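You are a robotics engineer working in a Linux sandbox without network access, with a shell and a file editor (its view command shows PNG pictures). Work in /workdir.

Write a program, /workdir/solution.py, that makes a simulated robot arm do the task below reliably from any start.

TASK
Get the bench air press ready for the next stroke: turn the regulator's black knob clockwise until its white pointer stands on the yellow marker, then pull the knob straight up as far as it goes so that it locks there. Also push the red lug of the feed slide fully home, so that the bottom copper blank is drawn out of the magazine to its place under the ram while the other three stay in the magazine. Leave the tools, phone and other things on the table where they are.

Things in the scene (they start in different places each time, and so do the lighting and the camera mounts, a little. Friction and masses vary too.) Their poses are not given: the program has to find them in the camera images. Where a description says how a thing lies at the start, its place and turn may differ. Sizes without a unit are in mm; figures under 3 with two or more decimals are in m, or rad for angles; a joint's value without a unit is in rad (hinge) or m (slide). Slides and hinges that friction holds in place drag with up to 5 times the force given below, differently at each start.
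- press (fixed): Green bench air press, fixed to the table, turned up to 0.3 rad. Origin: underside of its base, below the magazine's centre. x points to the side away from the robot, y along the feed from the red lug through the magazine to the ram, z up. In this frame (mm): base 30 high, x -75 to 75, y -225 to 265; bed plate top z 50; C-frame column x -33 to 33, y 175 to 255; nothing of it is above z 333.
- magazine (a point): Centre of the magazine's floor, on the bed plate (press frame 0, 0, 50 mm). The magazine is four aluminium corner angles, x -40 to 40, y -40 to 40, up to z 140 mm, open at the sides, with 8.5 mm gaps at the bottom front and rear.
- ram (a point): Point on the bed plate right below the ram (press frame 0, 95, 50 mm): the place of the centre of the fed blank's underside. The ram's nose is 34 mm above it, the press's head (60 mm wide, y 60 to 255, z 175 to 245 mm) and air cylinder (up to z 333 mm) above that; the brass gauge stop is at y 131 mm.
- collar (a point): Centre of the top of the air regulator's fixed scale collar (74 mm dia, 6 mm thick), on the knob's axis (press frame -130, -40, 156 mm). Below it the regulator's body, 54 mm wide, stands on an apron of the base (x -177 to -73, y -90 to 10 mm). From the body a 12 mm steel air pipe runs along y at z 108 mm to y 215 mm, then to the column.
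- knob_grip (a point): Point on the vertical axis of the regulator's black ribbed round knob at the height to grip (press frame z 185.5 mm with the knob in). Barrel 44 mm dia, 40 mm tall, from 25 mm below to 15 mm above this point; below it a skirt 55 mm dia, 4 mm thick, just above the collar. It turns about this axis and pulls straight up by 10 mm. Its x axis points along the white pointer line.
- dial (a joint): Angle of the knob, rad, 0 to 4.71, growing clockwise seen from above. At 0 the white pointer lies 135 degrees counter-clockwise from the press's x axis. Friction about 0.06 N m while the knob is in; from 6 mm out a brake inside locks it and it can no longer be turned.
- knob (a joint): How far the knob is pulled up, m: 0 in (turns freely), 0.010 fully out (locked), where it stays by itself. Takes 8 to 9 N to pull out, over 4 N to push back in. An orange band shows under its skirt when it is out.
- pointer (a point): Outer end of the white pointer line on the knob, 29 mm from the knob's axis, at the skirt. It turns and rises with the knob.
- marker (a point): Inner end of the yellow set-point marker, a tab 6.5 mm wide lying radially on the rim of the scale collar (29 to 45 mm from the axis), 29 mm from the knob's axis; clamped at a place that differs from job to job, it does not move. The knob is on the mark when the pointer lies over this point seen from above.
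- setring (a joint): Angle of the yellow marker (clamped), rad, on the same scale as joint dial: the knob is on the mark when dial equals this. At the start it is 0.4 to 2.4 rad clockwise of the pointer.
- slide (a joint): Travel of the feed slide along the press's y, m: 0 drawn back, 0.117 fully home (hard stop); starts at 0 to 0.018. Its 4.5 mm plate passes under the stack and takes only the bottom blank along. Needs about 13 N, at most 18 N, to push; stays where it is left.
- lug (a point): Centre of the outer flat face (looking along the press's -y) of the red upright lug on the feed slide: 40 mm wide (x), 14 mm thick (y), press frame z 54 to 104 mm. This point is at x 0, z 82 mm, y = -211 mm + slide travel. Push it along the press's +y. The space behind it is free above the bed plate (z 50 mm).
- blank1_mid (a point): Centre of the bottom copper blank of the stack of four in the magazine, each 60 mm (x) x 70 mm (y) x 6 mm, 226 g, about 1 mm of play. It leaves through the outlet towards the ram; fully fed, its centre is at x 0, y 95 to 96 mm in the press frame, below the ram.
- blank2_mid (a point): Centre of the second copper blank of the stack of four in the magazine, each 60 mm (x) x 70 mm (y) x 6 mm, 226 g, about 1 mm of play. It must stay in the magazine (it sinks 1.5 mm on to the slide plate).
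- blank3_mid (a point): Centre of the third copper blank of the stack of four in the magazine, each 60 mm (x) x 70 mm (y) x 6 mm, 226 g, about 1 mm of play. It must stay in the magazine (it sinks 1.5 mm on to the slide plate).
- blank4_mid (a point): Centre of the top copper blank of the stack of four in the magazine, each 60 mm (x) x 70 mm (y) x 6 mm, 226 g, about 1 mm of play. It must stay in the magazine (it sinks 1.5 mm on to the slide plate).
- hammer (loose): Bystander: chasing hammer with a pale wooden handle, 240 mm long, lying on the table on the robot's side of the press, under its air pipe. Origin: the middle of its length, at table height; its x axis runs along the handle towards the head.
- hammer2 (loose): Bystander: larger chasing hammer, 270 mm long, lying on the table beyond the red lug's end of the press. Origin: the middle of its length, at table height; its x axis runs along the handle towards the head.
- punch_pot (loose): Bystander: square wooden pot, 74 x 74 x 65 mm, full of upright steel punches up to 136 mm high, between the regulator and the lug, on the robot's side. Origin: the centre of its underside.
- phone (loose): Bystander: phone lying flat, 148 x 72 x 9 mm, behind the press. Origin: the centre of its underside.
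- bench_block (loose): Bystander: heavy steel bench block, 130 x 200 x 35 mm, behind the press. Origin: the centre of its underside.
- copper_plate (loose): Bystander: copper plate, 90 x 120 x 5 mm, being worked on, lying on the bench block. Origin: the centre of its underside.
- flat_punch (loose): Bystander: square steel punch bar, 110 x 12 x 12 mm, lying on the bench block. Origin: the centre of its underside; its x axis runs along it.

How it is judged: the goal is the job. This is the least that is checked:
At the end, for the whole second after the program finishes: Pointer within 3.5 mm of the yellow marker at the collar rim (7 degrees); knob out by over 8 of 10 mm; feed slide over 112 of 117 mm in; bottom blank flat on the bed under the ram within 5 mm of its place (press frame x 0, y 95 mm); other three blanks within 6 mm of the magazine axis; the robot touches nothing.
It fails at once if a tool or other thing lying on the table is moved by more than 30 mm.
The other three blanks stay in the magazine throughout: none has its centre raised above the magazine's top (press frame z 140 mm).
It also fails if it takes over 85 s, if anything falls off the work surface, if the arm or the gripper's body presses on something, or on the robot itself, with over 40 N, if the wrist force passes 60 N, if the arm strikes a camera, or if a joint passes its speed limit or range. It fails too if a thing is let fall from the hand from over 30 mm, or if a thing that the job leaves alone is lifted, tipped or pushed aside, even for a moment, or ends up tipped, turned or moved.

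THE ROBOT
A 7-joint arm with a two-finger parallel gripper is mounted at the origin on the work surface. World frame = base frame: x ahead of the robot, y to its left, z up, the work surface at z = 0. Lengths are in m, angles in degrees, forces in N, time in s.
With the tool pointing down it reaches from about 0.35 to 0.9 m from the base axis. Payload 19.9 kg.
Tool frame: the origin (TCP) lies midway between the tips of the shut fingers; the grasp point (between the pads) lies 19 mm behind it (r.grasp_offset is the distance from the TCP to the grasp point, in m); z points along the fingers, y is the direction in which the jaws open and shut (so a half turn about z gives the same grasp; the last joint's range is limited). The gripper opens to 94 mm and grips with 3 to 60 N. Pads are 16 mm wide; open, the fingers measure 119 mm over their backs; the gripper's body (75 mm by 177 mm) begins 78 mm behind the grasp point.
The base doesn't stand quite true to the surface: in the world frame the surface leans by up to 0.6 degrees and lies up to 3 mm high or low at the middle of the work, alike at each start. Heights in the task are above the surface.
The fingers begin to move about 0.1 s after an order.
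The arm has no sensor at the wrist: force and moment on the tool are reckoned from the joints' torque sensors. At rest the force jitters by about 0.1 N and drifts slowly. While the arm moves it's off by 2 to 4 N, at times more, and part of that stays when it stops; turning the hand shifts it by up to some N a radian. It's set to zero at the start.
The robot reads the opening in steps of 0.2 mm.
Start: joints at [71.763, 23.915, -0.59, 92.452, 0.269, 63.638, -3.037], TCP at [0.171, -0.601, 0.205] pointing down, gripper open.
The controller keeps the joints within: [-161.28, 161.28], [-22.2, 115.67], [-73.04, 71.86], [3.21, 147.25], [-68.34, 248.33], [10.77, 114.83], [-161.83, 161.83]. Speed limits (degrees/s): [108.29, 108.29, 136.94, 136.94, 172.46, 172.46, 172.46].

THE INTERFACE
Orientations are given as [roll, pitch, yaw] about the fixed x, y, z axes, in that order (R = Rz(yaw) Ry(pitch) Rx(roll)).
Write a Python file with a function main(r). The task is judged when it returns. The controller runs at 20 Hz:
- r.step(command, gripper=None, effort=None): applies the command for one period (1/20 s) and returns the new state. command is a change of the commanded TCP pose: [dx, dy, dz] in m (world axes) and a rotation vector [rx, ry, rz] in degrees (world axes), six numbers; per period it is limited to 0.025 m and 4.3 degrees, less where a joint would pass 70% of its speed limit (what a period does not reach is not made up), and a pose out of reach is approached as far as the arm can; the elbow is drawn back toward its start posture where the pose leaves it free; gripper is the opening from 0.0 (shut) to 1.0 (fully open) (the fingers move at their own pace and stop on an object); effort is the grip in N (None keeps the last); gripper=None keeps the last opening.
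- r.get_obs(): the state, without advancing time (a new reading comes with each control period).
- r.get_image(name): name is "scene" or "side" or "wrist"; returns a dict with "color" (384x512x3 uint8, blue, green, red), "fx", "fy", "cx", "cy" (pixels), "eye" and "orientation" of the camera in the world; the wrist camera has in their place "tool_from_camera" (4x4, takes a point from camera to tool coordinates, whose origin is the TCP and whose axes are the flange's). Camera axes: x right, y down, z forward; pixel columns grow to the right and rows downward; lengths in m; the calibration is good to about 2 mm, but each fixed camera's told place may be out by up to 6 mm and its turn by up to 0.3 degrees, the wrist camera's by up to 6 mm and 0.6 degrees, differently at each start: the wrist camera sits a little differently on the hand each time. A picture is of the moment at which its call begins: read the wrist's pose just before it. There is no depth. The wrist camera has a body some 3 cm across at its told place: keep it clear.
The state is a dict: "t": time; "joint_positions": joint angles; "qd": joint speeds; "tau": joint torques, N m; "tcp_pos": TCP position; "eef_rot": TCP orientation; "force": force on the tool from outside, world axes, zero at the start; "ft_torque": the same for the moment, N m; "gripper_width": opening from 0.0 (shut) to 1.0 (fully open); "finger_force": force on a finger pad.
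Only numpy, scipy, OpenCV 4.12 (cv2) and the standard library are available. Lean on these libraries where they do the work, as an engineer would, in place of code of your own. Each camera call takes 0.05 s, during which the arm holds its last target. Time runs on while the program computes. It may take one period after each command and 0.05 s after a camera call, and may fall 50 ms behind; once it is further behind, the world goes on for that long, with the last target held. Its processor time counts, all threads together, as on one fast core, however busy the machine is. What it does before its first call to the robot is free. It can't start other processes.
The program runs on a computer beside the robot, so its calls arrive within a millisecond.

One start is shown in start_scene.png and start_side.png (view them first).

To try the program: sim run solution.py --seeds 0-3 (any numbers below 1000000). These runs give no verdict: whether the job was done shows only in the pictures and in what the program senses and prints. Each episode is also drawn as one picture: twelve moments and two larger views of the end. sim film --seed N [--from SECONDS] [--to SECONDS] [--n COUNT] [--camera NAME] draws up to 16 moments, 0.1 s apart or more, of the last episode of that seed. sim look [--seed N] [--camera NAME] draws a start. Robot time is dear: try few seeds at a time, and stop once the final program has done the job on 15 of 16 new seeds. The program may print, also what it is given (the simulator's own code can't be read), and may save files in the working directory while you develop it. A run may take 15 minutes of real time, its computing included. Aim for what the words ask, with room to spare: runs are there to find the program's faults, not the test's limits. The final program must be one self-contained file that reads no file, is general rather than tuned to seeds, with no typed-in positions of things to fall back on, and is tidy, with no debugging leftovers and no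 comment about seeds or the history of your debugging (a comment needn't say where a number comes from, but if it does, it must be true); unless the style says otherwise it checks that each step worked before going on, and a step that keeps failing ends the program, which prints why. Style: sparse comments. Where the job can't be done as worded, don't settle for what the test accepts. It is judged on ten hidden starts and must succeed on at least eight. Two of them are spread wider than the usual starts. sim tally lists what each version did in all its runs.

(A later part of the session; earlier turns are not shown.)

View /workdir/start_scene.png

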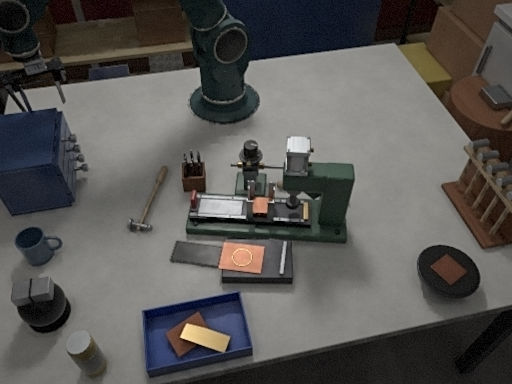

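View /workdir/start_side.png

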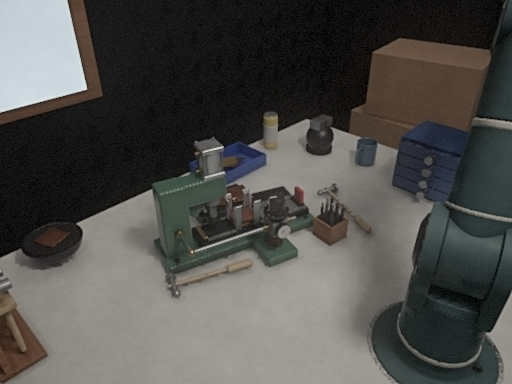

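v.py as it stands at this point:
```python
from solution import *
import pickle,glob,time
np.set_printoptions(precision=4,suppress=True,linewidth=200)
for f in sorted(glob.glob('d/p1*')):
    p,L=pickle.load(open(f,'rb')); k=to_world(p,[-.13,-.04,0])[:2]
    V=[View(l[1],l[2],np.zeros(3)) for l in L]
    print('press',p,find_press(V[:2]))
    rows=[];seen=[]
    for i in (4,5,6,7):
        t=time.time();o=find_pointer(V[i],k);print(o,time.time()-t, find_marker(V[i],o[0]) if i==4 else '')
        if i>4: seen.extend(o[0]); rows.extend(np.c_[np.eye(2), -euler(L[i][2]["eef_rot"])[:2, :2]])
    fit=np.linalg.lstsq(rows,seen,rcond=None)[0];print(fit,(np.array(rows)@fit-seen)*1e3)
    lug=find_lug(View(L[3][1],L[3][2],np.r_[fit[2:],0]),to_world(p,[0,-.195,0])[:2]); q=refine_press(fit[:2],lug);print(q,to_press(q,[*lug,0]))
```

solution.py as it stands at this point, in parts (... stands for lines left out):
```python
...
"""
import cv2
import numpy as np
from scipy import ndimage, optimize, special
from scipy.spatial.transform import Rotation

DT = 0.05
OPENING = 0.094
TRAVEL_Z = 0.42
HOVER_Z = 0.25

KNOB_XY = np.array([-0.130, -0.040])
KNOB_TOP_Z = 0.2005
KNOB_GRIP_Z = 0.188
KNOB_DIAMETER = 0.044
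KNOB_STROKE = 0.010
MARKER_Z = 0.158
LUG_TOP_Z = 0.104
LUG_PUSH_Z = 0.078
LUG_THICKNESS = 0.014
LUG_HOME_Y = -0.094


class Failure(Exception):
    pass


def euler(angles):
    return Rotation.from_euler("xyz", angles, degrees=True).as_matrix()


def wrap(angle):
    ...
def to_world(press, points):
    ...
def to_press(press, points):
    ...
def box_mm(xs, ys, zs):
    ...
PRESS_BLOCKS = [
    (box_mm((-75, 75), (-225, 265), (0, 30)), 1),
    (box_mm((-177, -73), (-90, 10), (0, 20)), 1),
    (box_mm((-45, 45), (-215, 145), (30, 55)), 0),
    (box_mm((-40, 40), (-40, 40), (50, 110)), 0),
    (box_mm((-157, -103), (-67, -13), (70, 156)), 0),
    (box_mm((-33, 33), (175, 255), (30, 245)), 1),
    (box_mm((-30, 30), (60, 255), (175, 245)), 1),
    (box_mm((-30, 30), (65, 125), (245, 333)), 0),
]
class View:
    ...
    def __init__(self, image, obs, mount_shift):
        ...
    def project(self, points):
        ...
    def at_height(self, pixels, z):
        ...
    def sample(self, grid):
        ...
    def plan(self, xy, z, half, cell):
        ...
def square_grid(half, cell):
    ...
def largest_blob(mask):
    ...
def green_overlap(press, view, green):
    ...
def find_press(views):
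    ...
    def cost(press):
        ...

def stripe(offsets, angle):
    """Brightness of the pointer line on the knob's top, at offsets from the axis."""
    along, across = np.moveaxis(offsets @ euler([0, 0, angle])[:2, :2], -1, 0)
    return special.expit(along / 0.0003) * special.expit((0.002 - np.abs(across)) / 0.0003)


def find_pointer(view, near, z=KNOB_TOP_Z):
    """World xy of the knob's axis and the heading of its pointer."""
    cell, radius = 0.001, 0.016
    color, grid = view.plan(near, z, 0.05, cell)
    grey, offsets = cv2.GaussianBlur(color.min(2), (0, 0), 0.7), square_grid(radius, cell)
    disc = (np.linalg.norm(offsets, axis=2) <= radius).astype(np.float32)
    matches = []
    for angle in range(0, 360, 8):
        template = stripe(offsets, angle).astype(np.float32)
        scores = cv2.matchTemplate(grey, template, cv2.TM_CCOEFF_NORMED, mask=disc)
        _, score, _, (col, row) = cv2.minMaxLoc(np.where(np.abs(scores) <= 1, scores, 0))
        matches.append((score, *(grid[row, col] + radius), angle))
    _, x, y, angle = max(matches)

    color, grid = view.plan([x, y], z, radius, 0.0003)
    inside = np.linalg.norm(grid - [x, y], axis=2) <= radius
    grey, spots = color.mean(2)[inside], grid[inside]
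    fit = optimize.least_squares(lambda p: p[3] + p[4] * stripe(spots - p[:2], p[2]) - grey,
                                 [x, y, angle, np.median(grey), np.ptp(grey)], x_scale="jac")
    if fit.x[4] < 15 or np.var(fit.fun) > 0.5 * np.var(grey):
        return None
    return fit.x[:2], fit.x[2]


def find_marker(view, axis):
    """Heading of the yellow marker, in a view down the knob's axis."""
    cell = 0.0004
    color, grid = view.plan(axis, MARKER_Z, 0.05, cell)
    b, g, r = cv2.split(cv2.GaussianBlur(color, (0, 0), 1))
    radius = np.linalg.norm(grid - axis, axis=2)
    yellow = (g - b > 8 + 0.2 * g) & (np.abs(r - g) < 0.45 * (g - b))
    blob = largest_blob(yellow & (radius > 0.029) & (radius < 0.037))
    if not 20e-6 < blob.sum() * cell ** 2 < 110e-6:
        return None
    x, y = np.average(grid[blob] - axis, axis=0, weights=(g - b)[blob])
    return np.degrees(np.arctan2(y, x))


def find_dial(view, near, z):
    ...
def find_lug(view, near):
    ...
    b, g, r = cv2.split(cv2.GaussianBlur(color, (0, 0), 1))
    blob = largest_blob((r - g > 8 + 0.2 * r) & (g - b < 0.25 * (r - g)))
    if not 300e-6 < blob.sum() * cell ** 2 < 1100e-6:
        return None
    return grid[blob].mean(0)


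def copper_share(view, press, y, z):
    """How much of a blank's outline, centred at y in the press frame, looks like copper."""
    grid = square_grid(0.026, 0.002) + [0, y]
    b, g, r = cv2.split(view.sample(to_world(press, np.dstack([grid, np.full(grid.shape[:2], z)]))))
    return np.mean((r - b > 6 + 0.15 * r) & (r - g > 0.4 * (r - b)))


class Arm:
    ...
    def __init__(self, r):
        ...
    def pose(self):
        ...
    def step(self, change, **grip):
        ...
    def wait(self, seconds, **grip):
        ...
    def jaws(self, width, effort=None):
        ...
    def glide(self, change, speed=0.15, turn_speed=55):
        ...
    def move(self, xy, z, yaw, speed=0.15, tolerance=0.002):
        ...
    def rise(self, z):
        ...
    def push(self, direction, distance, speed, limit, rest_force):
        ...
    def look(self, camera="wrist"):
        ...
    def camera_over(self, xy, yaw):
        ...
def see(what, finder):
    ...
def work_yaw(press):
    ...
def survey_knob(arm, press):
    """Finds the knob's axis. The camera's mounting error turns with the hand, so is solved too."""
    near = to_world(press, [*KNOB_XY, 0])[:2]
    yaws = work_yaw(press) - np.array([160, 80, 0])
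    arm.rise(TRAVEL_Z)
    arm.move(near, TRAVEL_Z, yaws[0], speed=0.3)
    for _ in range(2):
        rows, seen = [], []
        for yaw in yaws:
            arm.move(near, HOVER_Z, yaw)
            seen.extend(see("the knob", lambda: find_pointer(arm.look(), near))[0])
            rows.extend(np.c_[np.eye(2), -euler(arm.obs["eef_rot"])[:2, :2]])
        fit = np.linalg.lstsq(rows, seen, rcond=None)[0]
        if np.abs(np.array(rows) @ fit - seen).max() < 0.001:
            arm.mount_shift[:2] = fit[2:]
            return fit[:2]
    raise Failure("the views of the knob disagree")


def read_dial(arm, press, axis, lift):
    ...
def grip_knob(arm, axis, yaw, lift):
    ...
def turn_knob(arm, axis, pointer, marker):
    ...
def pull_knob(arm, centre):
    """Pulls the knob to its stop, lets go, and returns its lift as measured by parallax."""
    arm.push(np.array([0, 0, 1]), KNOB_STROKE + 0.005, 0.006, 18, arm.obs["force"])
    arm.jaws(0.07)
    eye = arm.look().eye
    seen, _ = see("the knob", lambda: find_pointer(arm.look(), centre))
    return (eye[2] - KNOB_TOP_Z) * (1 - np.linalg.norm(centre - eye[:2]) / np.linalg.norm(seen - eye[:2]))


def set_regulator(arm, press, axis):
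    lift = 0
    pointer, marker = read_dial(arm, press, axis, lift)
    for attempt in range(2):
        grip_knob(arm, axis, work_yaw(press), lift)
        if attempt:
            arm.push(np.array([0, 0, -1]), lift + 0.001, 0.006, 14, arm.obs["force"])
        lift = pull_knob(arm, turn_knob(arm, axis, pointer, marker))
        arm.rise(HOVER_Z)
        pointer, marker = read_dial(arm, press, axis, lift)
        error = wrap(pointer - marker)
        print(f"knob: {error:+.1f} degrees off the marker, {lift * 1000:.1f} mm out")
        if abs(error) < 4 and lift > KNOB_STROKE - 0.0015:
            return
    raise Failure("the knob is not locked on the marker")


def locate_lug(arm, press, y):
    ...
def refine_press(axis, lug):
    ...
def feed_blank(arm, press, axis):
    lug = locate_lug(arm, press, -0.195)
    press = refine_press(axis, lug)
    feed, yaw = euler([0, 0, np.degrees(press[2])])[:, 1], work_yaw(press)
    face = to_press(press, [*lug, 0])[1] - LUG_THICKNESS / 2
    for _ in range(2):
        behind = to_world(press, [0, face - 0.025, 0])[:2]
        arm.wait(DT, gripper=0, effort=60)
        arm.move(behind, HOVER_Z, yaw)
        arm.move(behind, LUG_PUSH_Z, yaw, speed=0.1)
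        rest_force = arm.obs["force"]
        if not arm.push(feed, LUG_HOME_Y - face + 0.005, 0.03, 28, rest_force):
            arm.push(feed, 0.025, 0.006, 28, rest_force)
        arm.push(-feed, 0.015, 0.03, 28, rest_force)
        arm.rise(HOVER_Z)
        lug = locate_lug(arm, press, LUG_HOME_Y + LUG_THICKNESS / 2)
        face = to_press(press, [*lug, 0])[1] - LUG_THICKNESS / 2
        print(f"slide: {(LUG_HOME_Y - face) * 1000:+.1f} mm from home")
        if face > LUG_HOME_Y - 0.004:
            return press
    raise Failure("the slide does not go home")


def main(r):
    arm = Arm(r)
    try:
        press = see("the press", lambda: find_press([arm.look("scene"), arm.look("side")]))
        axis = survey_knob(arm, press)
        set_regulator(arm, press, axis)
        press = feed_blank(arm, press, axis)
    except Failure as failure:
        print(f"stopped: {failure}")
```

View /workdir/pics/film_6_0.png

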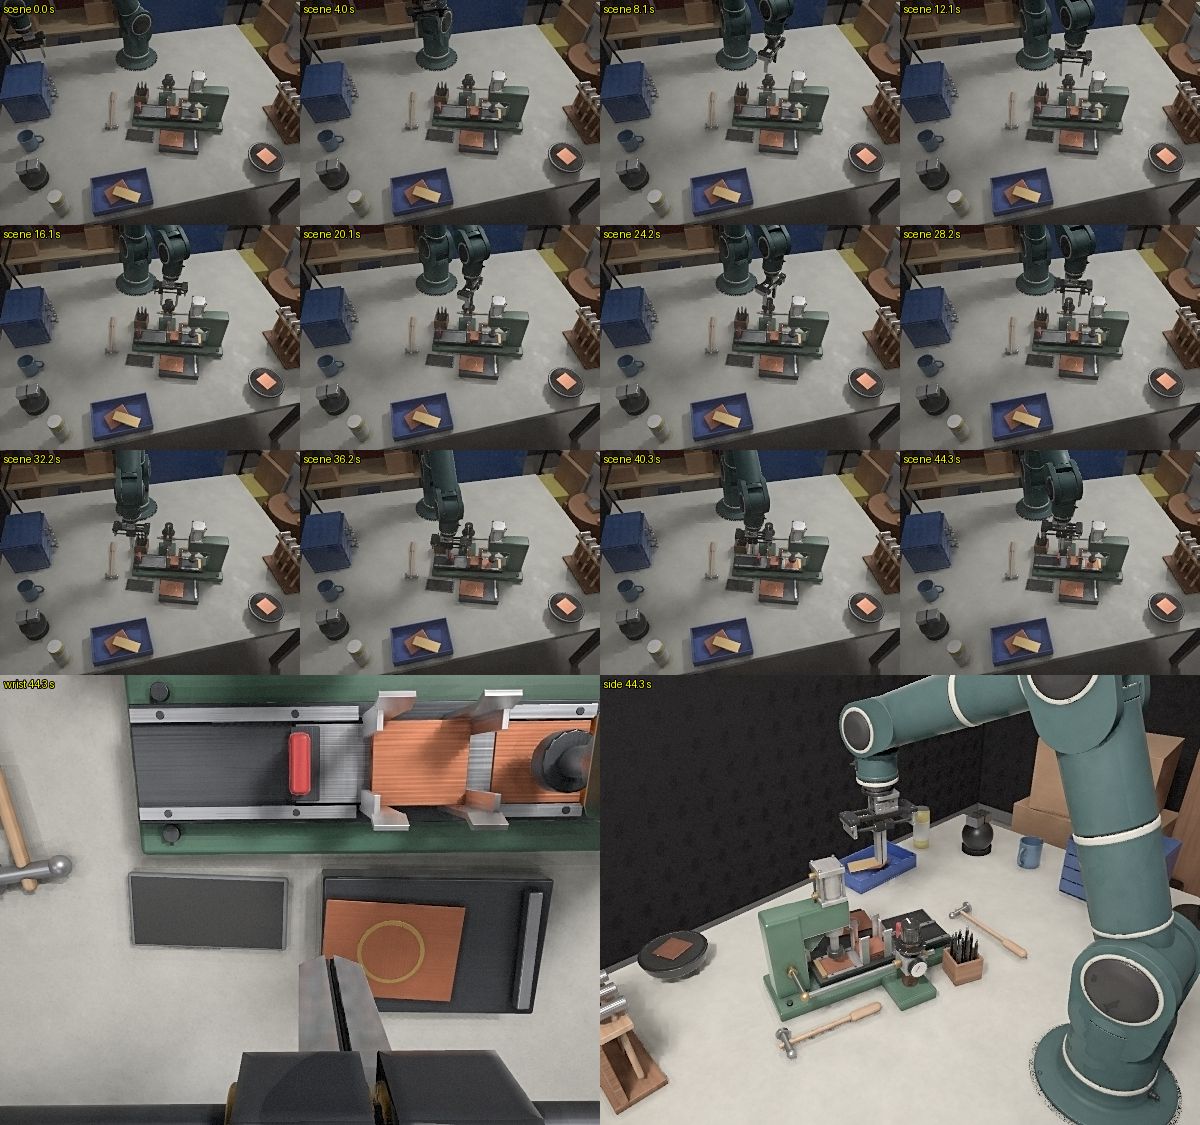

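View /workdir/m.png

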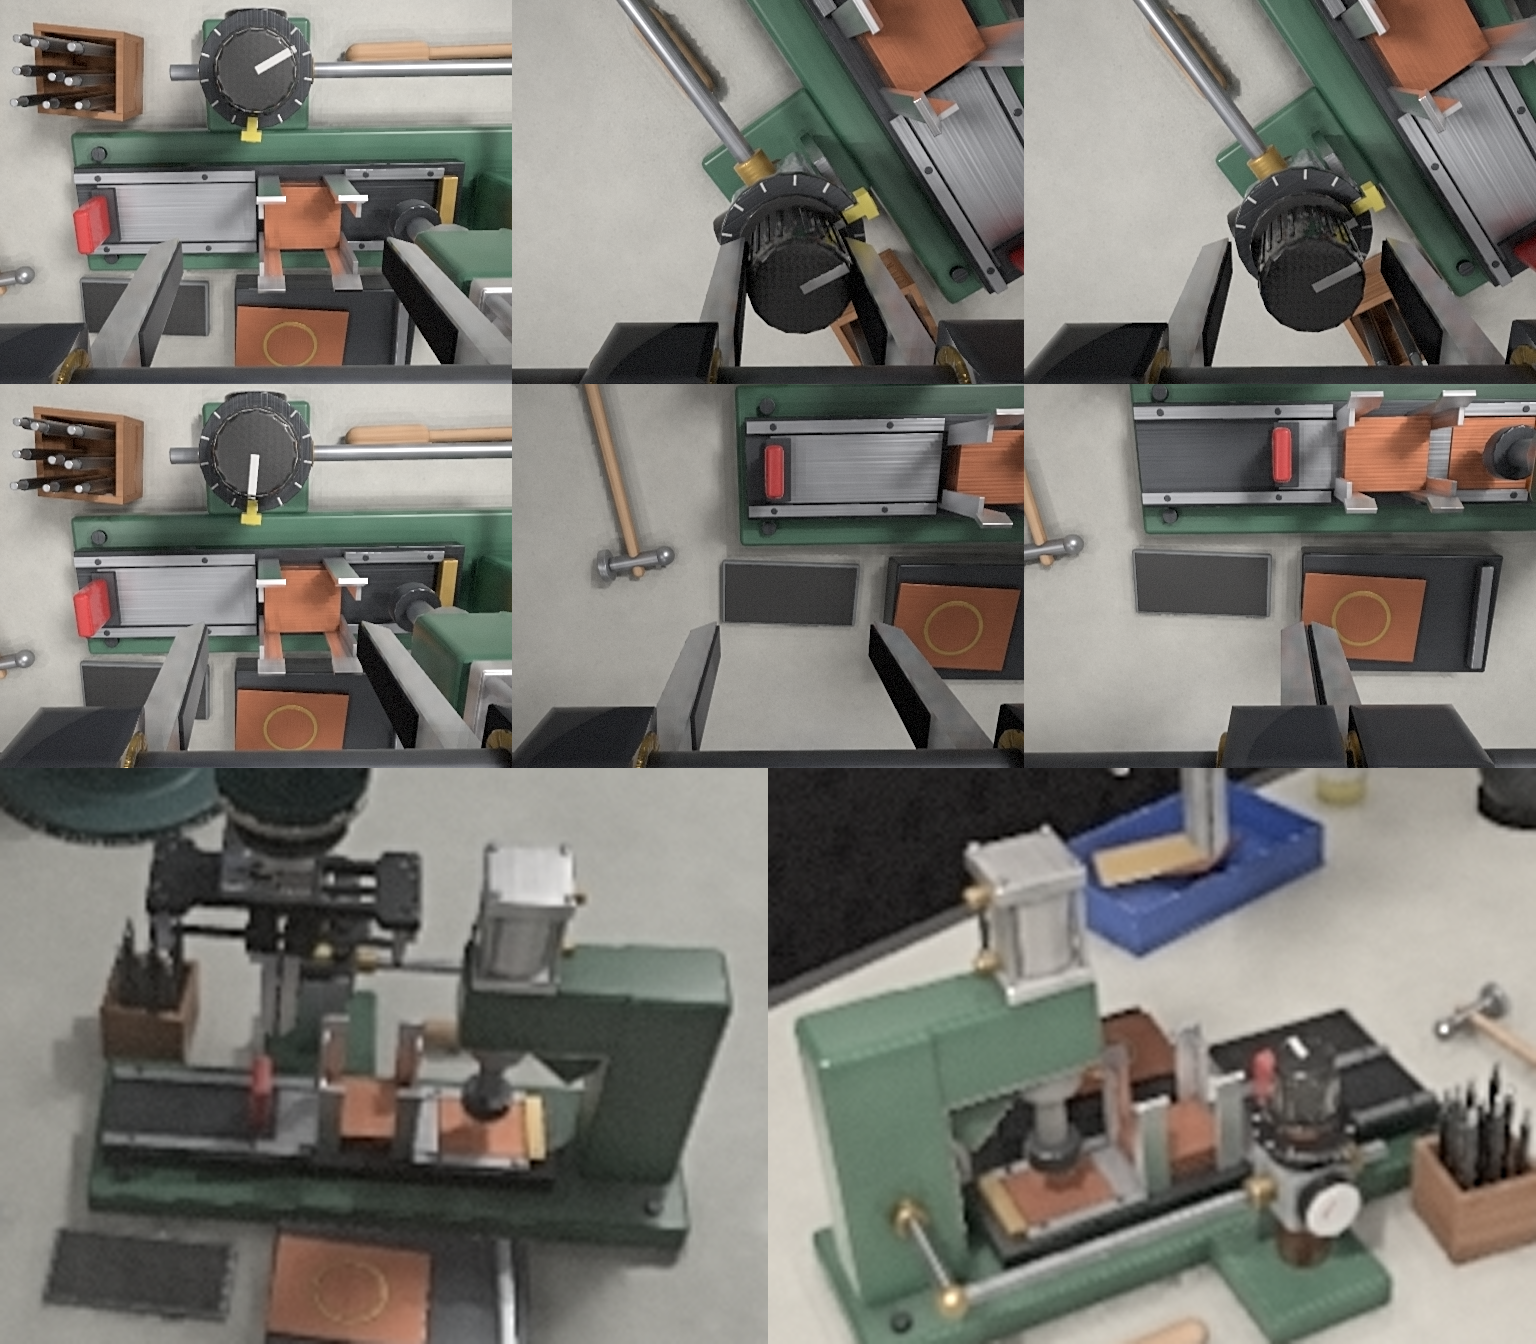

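```bash
cd /workdir; python3 - <<'E'
s=open('solution.py').read()
def rep(a,b):
    global s
    assert s.count(a)==1,a
    s=s.replace(a,b)
def between(a,b,new):
    global s
    s=s[:s.index(a)]+new+s[s.index(b):]
rep("HOVER_Z = 0.25\n","HOVER_Z = 0.25\nMAX_FORCE = 48\nCREEP_SPEED = 0.005\nUP = np.array([0.0, 0.0, 1.0])\n")
rep("LUG_HOME_Y = -0.094\n","LUG_HOME_Y = -0.094\nFED_BLANK_TOP_Z = 0.056\nFED_BLANK_REAR_Y = 0.060\nSTACK_TOP_Z = 0.0725\n")
rep("OPENING = 0.094\n","OPENING = 0.094\nFINGER_THICKNESS = 0.0125\n")
between("def copper_share","class Arm",'''def copper_profile(view, press, ys, z):
    """How coppery the feed line looks at each y of the press frame."""
    grid = [[[x, y, z] for x in np.linspace(-0.018, 0.018, 37)] for y in ys]
    b, _, r = view.sample(to_world(press, grid)).mean(1).T
    return (r - b) / (r + b + 1)


''')
between("    def push(","    def look(",'''    def push(self, direction, distance, speed, rest_force, limit=MAX_FORCE):
        """Advances by the distance or until the load passes the limit; returns the load."""
        start = self.pose[:3]
        for _ in range(round((max(distance, 0) + 0.015) / (speed * DT))):
            load = np.linalg.norm(self.obs["force"] - rest_force)
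            if load > limit or (self.pose[:3] - start) @ direction >= distance:
                break
            self.step(np.r_[direction * speed * DT, 0])
        return load

    def push_to_stop(self, direction, clear, speed, beyond):
        """Covers the clear distance, then creeps on until the load rises well above the drag."""
        rest_force = self.obs["force"]
        drag = self.push(direction, clear, speed, rest_force)
        self.push(direction, beyond, CREEP_SPEED, rest_force, min(drag + 10, MAX_FORCE))

''')
rep("effort=25","effort=40")
rep('arm.push(np.array([0, 0, 1]), KNOB_STROKE + 0.005, 0.006, 18, arm.obs["force"])','arm.push_to_stop(UP, KNOB_STROKE - 0.002, CREEP_SPEED, beyond=0.006)')
rep('arm.push(np.array([0, 0, -1]), lift + 0.001, 0.006, 14, arm.obs["force"])','arm.push_to_stop(-UP, lift - 0.002, CREEP_SPEED, beyond=0.004)')
between('        rest_force = arm.obs["force"]\n        if not','        arm.rise(HOVER_Z)\n        lug =','''        rest_force = arm.obs["force"]
        arm.push_to_stop(feed, gap + LUG_HOME_Y - face - 0.006, 0.03, beyond=0.016)
        arm.push(-feed, gap, 0.03, rest_force, limit=np.inf)
''')
rep("face - 0.025, 0]","face - gap - FINGER_THICKNESS, 0]")
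rep("    lug = locate_lug(arm, press, -0.195)\n","    gap = 0.012\n    lug = locate_lug(arm, press, LUG_HOME_Y - SLIDE_STROKE + LUG_THICKNESS)\n")
rep("FED_BLANK_TOP_Z = ","SLIDE_STROKE = 0.117\nFED_BLANK_TOP_Z = ")
rep("def find_pointer(view, near, z=KNOB_TOP_Z):","def find_pointer(view, near, z=KNOB_TOP_Z, search=0.014):")
rep("view.plan(near, z, 0.05, cell)","view.plan(near, z, search + radius, cell)")
rep("find_pointer(arm.look(), near))","find_pointer(arm.look(), near, search=0.04))")
rep("fit.x[4] < 15 or","fit.x[4] < 8 or")
rep("def main(r):",'''def check_blanks(arm, press):
    view = arm.look()
    ys = FED_BLANK_REAR_Y + np.arange(-0.012, 0.014, 0.0005)
    copper = copper_profile(view, press, ys, FED_BLANK_TOP_Z)
    error = ys[np.argmax(ndimage.gaussian_filter1d(copper, 2, order=1))] - FED_BLANK_REAR_Y
    if copper[-12:].mean() < 0.08 or abs(error) > 0.004:
        raise Failure("no blank is seen at its place under the ram")
    if copper_profile(view, press, np.linspace(-0.03, 0.03, 31), STACK_TOP_Z).mean() < 0.08:
        raise Failure("no blanks are seen in the magazine")
    print(f"blank: {error * 1000:+.1f} mm from its place")


def main(r):''')
rep("        press = feed_blank(arm, press, axis)\n","        press = feed_blank(arm, press, axis)\n        check_blanks(arm, press)\n        print(\"the press is ready\")\n")
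open('solution.py','w').write(s)
E
cat solution.py dbg_tail.py > dbg.py; sim run dbg.py --seeds 1-4
```

```text
seed 1: stopped at 0.00 s: the program stopped with an error, or used up its computing time (0.0 s)
  peaks (forces smoothed over 0.04 s; joint_speed as a share of its limit): {'wrist_N': 0.0, 'joint_speed': 0.0}
  printed:
    Traceback (most recent call last):
      File "/workdir/dbg.py", line 448, in <module>
        for _n in 'find_press find_pointer find_marker find_lug survey_knob refine_press grip_knob turn_knob pull_knob copper_share'.split(): _wrapf(_n)
                                                                                                                                              ~~~~~~^^^^
      File "/workdir/dbg.py", line 444, in _wrapf
        f=globals()[n]
          ~~~~~~~~~^^^
    KeyError: 'copper_share'
seed 2: stopped at 0.00 s: the program stopped with an error, or used up its computing time (0.0 s)
  peaks (forces smoothed over 0.04 s; joint_speed as a share of its limit): {'wrist_N': 0.0, 'joint_speed': 0.0}
  printed:
    Traceback (most recent call last):
      File "/workdir/dbg.py", line 448, in <module>
        for _n in 'find_press find_pointer find_marker find_lug survey_knob refine_press grip_knob turn_knob pull_knob copper_share'.split(): _wrapf(_n)
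                                                                                                                                              ~~~~~~^^^^
      File "/workdir/dbg.py", line 444, in _wrapf
        f=globals()[n]
          ~~~~~~~~~^^^
    KeyError: 'copper_share'
seed 3: stopped at 0.00 s: the program stopped with an error, or used up its computing time (0.0 s)
  peaks (forces smoothed over 0.04 s; joint_speed as a share of its limit): {'wrist_N': 0.0, 'joint_speed': 0.0}
  printed:
    Traceback (most recent call last):
      File "/workdir/dbg.py", line 448, in <module>
        for _n in 'find_press find_pointer find_marker find_lug survey_knob refine_press grip_knob turn_knob pull_knob copper_share'.split(): _wrapf(_n)
                                                                                                                                              ~~~~~~^^^^
      File "/workdir/dbg.py", line 444, in _wrapf
        f=globals()[n]
          ~~~~~~~~~^^^
    KeyError: 'copper_share'
seed 4: stopped at 0.00 s: the program stopped with an error, or used up its computing time (0.0 s)
  peaks (forces smoothed over 0.04 s; joint_speed as a share of its limit): {'wrist_N': 0.0, 'joint_speed': 0.0}
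  printed:
    Traceback (most recent call last):
      File "/workdir/dbg.py", line 448, in <module>
        for _n in 'find_press find_pointer find_marker find_lug survey_knob refine_press grip_knob turn_knob pull_knob copper_share'.split(): _wrapf(_n)
                                                                                                                                              ~~~~~~^^^^
      File "/workdir/dbg.py", line 444, in _wrapf
        f=globals()[n]
          ~~~~~~~~~^^^
    KeyError: 'copper_share'
4 run
```

```bash
cd /workdir; sed -i 's/copper_share/copper_profile/' dbg_tail.py; cat solution.py dbg_tail.py > dbg.py; python3 dbg.py && sim run dbg.py --seeds 1-4
```

```text
seed 1: ran (42.88 s, 0.38 s of it while the program computed)
  peaks (forces smoothed over 0.04 s; joint_speed as a share of its limit): {'wrist_N': 26.4, 'joint_speed': 0.42}
  printed:
    knob: -0.6 degrees off the marker, 10.2 mm out
    slide: +0.2 mm from home
    blank: -0.5 mm from its place
    the press is ready
    d/run_127863.pkl
seed 2: ran (41.82 s, 0.42 s of it while the program computed)
  peaks (forces smoothed over 0.04 s; joint_speed as a share of its limit): {'wrist_N': 24.56, 'joint_speed': 0.42}
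  printed:
    knob: -0.3 degrees off the marker, 10.2 mm out
    slide: -1.6 mm from home
    blank: +2.0 mm from its place
    the press is ready
    d/run_205367.pkl
seed 3: ran (39.9 s, 0.4 s of it while the program computed)
  peaks (forces smoothed over 0.04 s; joint_speed as a share of its limit): {'wrist_N': 25.7, 'joint_speed': 0.4}
  printed:
    knob: -0.3 degrees off the marker, 10.1 mm out
    slide: -0.1 mm from home
    blank: +0.0 mm from its place
    the press is ready
    d/run_639363.pkl
seed 4: ran (39.19 s, 0.39 s of it while the program computed)
  peaks (forces smoothed over 0.04 s; joint_speed as a share of its limit): {'wrist_N': 21.07, 'joint_speed': 0.4}
  printed:
    knob: -0.4 degrees off the marker, 10.2 mm out
    slide: +0.6 mm from home
    blank: -3.0 mm from its place
    the press is ready
    d/run_991201.pkl
seed 1 drawn, picture: /workdir/pics/film_14_1.png
seed 2 drawn, picture: /workdir/pics/film_14_2.png
seed 3 drawn, picture: /workdir/pics/film_14_3.png
seed 4 drawn, picture: /workdir/pics/film_14_4.png
4 run
```

```bash
cd /workdir; cat > v.py <<'E'
from solution import *
import pickle,sys
np.set_printoptions(precision=4,suppress=True,linewidth=200)
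ls=optimize.least_squares
def spy(f,x0,**k):
    r=ls(f,x0,**k); g=f([0,0,0,0,0]); print('  contrast %.0f resid %.2f'%(r.x[4],np.var(r.fun)/np.var(g)),end=''); return r
optimize.least_squares=spy
rows=[]
for f in sys.argv[1:]:
    L=pickle.load(open(f'd/run_{f}.pkl','rb')); C={c[0]:c for c in L['calls']}
    print(f,C['find_press'][4],C['refine_press'][4],[(c[4].min().round(2),c[4][-12:].mean().round(2)) for c in L['calls'] if c[0]=='copper_profile'])
    for c in L['calls']:
        if c[0]=='find_pointer': find_pointer(View(*L['img'][c[1]][1:],np.zeros(3)),*c[3],search=.03)
    print()
    O=[o for c,o in L['obs'] if o['tcp_pos'][2]<.08]; y=[to_press(C['refine_press'][4],o['tcp_pos'])[1] for o in O]; k=int(np.argmax(y))
    print([(round(float(y[i])*1e3,1),round(float(np.linalg.norm(O[i]['force']-O[4]['force'])))) for i in range(k-27,k+3,3)])
    I=[x[1]['color'] for x in L['img']]
    z=lambda a:cv2.resize(a,None,fx=2.4,fy=2.4,interpolation=cv2.INTER_CUBIC)
    v=View(*L['img'][-3][1:],0); u=v.project(to_world(C['refine_press'][4],[0,.07,.06])).astype(int)
    rows.append(np.hstack([z(I[C['find_marker'][1]][:150,180:330]),z(I[C['pull_knob'][1]][170:320,200:370]),z(I[-1][:150,220:]),cv2.resize(I[-3][u[1]-40:u[1]+40,u[0]-40:u[0]+40],(360,360),interpolation=cv2.INTER_CUBIC)]))
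cv2.imwrite('m.png',np.vstack(rows))
E
python3 v.py 127863 205367 639363 991201
```

View /workdir/m.png

```text
127863 [0.5795 0.0876 0.282 ] [0.5778 0.0868 0.2747] [(np.float32(-0.01), np.float32(0.33)), (np.float32(0.32), np.float32(0.34))]
  contrast 115 resid 0.05  contrast 117 resid 0.02  contrast 127 resid 0.02  contrast 123 resid 0.03  contrast 104 resid 0.12  contrast 100 resid 0.11  contrast 123 resid 0.04
[(-111.1, 12), (-110.5, 12), (-109.8, 12), (-109.0, 13), (-108.3, 13), (-107.5, 13), (-106.8, 12), (-106.6, 16), (-106.6, 19), (-106.6, 23)]
205367 [ 0.5869  0.1035 -0.2621] [ 0.5948  0.1002 -0.2435] [(np.float32(-0.01), np.float32(0.37)), (np.float32(0.33), np.float32(0.36))]
  contrast 141 resid 0.04  contrast 144 resid 0.03  contrast 139 resid 0.05  contrast 163 resid 0.03  contrast 141 resid 0.04  contrast 148 resid 0.05  contrast 163 resid 0.04
[(-110.8, 10), (-110.1, 9), (-109.4, 9), (-108.6, 9), (-107.9, 9), (-107.1, 9), (-106.4, 9), (-105.9, 12), (-105.9, 17), (-105.9, 21)]
639363 [0.5804 0.0006 0.045 ] [0.5788 0.0025 0.0517] [(np.float32(-0.02), np.float32(0.34)), (np.float32(0.32), np.float32(0.35))]
  contrast 120 resid 0.04  contrast 133 resid 0.04  contrast 138 resid 0.03  contrast 138 resid 0.14  contrast 92 resid 0.12  contrast 92 resid 0.10  contrast 142 resid 0.10
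[(-109.8, 13), (-109.1, 13), (-108.3, 12), (-107.6, 12), (-106.8, 12), (-106.1, 12), (-106.0, 16), (-106.0, 18), (-106.0, 21), (-106.0, 24)]
991201 [ 0.5632  0.0353 -0.2456] [ 0.5768  0.035  -0.2415] [(np.float32(-0.02), np.float32(0.38)), (np.float32(0.33), np.float32(0.36))]
  contrast 104 resid 0.07  contrast 118 resid 0.05  contrast 129 resid 0.03  contrast 121 resid 0.04  contrast 86 resid 0.13  contrast 91 resid 0.09  contrast 124 resid 0.04
[(-111.4, 4), (-111.1, 4), (-110.4, 4), (-109.6, 4), (-108.8, 4), (-108.1, 5), (-107.3, 5), (-106.9, 9), (-106.9, 12), (-106.9, 16)]
```

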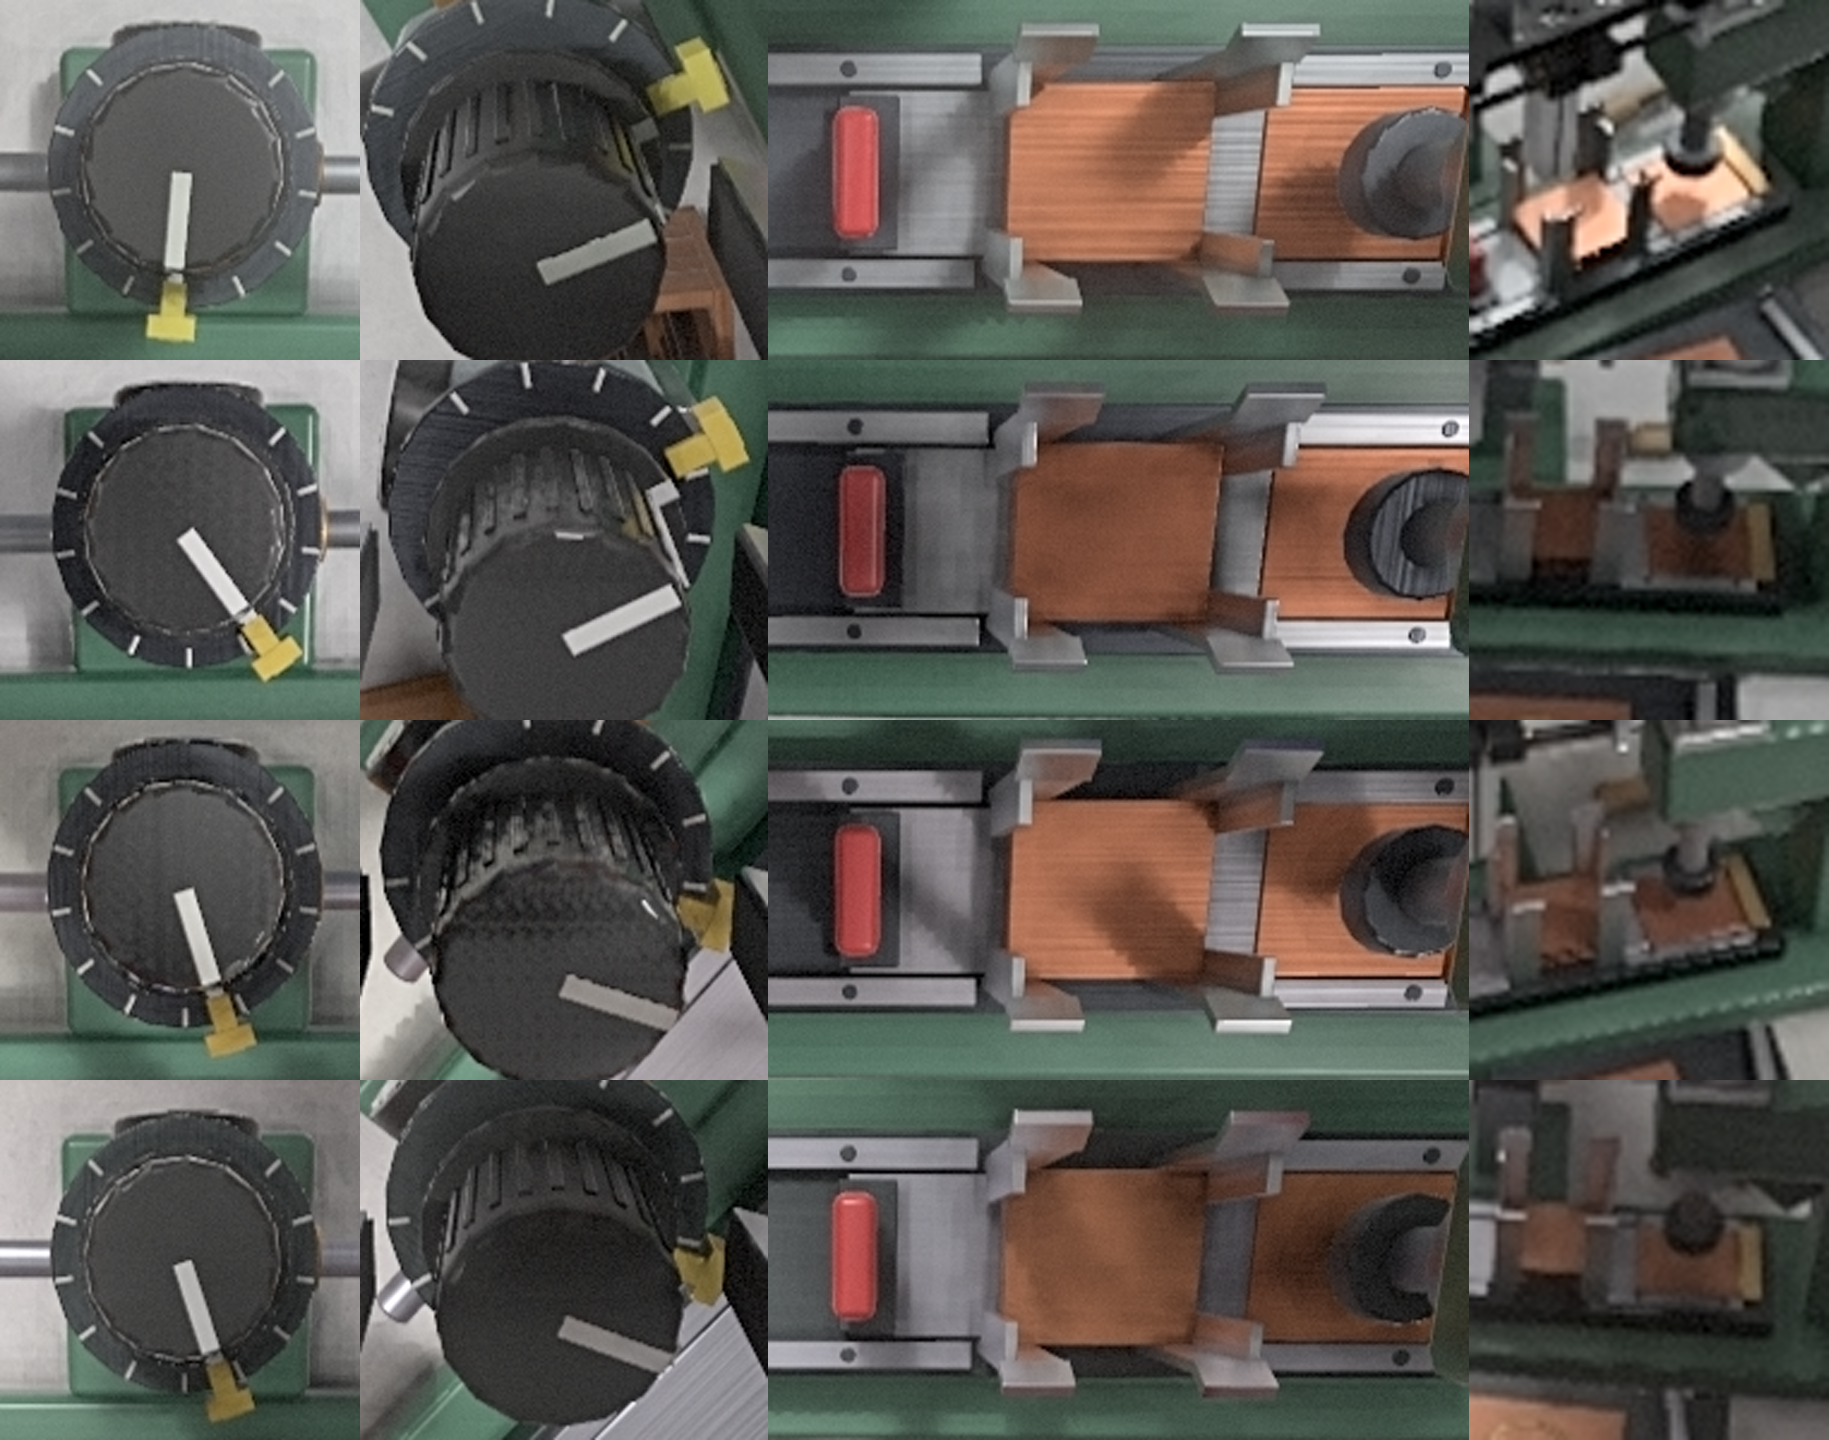

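```bash
cd /workdir; python3 - <<'E'
s=open('solution.py').read()
def between(a,b,new):
    global s
    s=s[:s.index(a)]+new+s[s.index(b):]
between("def copper_profile","class Arm",'''def find_copper_edge(view, press, y, z, side):
    """How far from y, in the press frame, lies an edge that has copper on the given side."""
    offsets = side * np.arange(-0.012, 0.012, 0.0005)
    grid = [[[x, y + offset, z] for x in np.linspace(-0.018, 0.018, 37)] for offset in offsets]
    b, _, r = view.sample(to_world(press, grid)).mean(1).T
    copper = (r - b) / (r + b + 1)
    if copper[-10:].mean() - copper[:10].mean() < 0.08:
        return None
    return offsets[np.argmax(ndimage.gaussian_filter1d(copper, 2, order=1))]


''')
between("def check_blanks","def main",'''def check_blanks(arm, press):
    """Measures the fed blank against the stack, which cancels most of the camera's error."""
    stack = see("the stack in the magazine",
                lambda: find_copper_edge(arm.look(), press, STACK_FRONT_Y, STACK_TOP_Z, -1))
    fed = see("a blank under the ram",
              lambda: find_copper_edge(arm.look(), press, FED_BLANK_REAR_Y, FED_BLANK_TOP_Z, 1))
    print(f"blank: {(fed - stack) * 1000:+.1f} mm from its place")
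    if abs(fed - stack) > 0.004:
        raise Failure("the fed blank or the stack is out of place")


''')
s=s.replace("STACK_TOP_Z = 0.0725\n","STACK_TOP_Z = 0.0725\nSTACK_FRONT_Y = 0.036\n")
open('solution.py','w').write(s)
E
cat > c.py <<'E'
from solution import *
import pickle,glob
for f in sorted(glob.glob('d/run*')):
    L=pickle.load(open(f,'rb')); C={c[0]:c for c in L['calls']}
    out=[]
    for c in L['calls']:
        v=View(*L['img'][c[1]][1:],np.zeros(3))
        if c[0]=='find_marker':
            ax=find_pointer(v,c[3][0])[0]; a=np.radians(c[4])
            b,g,r=v.plan(ax+.034*np.array([np.cos(a),np.sin(a)]),MARKER_Z,.001,.0005)[0].mean((0,1)); out.append('M g%.0f sat%.2f hue%.2f'%(g,(g-b-8)/g,(r-g)/(g-b)))
        if c[0]=='find_lug':
            b,g,r=v.plan(find_lug(v,c[3][0]),LUG_TOP_Z,.003,.0005)[0].mean((0,1)); out.append('L r%.0f sat%.2f hue%.2f'%(r,(r-g-8)/r,(g-b)/(r-g)))
    v=View(*L['img'][-1][1:],np.zeros(3)); v.eye[:2]+=C['find_lug'][4]-find_lug(v,C['find_lug'][3][0]); p=C['refine_press'][4]
    print(f,*out,'%.1f'%(1e3*(find_copper_edge(v,p,.06,.056,1)-find_copper_edge(v,p,.036,.0725,-1))),sep=' | ')
E
python3 c.py
```

```text
d/run_127863.pkl | M g173 sat0.42 hue0.10 | M g161 sat0.41 hue0.11 | L r169 sat0.50 hue0.00 | L r205 sat0.52 hue0.00 | 0.0
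d/run_205367.pkl | M g185 sat0.43 hue0.25 | M g178 sat0.43 hue0.26 | L r143 sat0.51 hue0.00 | L r114 sat0.51 hue0.00 | -1.5
d/run_639363.pkl | M g125 sat0.41 hue0.39 | M g116 sat0.41 hue0.40 | L r143 sat0.53 hue-0.02 | L r169 sat0.53 hue-0.02 | 0.0
d/run_743606.pkl | M g171 sat0.43 hue0.16 | M g161 sat0.43 hue0.16 | L r167 sat0.55 hue-0.02 | L r200 sat0.53 hue-0.02 | 0.0
d/run_991201.pkl | M g95 sat0.39 hue0.31 | M g104 sat0.39 hue0.32 | L r154 sat0.50 hue0.00 | L r187 sat0.51 hue0.00 | -1.5
```

```bash
cd /workdir; python3 - <<'E'
s=open('solution.py').read()
s=s.replace("yellow = (g - b > 8 + 0.2 * g) & (np.abs(r - g) < 0.45 * (g - b))","yellow = (r - b > 6 + 0.22 * r) & (g - b > 0.4 * (r - b))").replace("(radius < 0.037)","(radius < 0.036)")
open('solution.py','w').write(s)
E
rm -f looks.txt; for s in $(seq 50 65); do sim look --seed $s | cut -d' ' -f2 >> looks.txt; done
cat > g.py <<'E'
from solution import *
T=[]
for f in open('looks.txt').read().split():
    im=cv2.imread(f); v=View(dict(color=im,fx=1,fy=1,cx=0,cy=0,orientation=[0,0,0],eye=[0,0,0]),None,0)
    b,g,r=cv2.split(cv2.GaussianBlur(v.color,(0,0),1)); m=(g-r>2+.035*g); k=m.copy();k[:130]=0;k[270:]=0;k[:,:170]=0;k&=g>b
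    print(np.percentile(((g-b)/(g-r+1e-6))[k],[10,50,90]).round(2),np.median(((g-r)/(g+1))[k]).round(2))
    im[m&(g-b>.4*(g-r))]=(0,220,0); T.append(im)
cv2.imwrite('m.png',cv2.resize(np.vstack([np.hstack(T[i:i+4]) for i in range(0,16,4)]),None,fx=.8,fy=.8))
E
python3 g.py
```

View /workdir/m.png

```text
[0.56 0.63 0.79] 0.15
[0.39 0.52 0.64] 0.14
[0.41 0.48 0.57] 0.22
[0.37 0.47 0.58] 0.21
[0.42 0.53 0.61] 0.18
[0.48 0.68 0.94] 0.07
[0.45 0.58 0.72] 0.14
[0.52 0.59 0.72] 0.14
[0.4  0.53 0.63] 0.18
[0.37 0.44 0.54] 0.21
[0.44 0.56 0.7 ] 0.13
[0.36 0.41 0.51] 0.2
[0.43 0.52 0.59] 0.21
[0.33 0.46 0.55] 0.22
[0.29 0.47 0.61] 0.17
[0.46 0.54 0.72] 0.14
```

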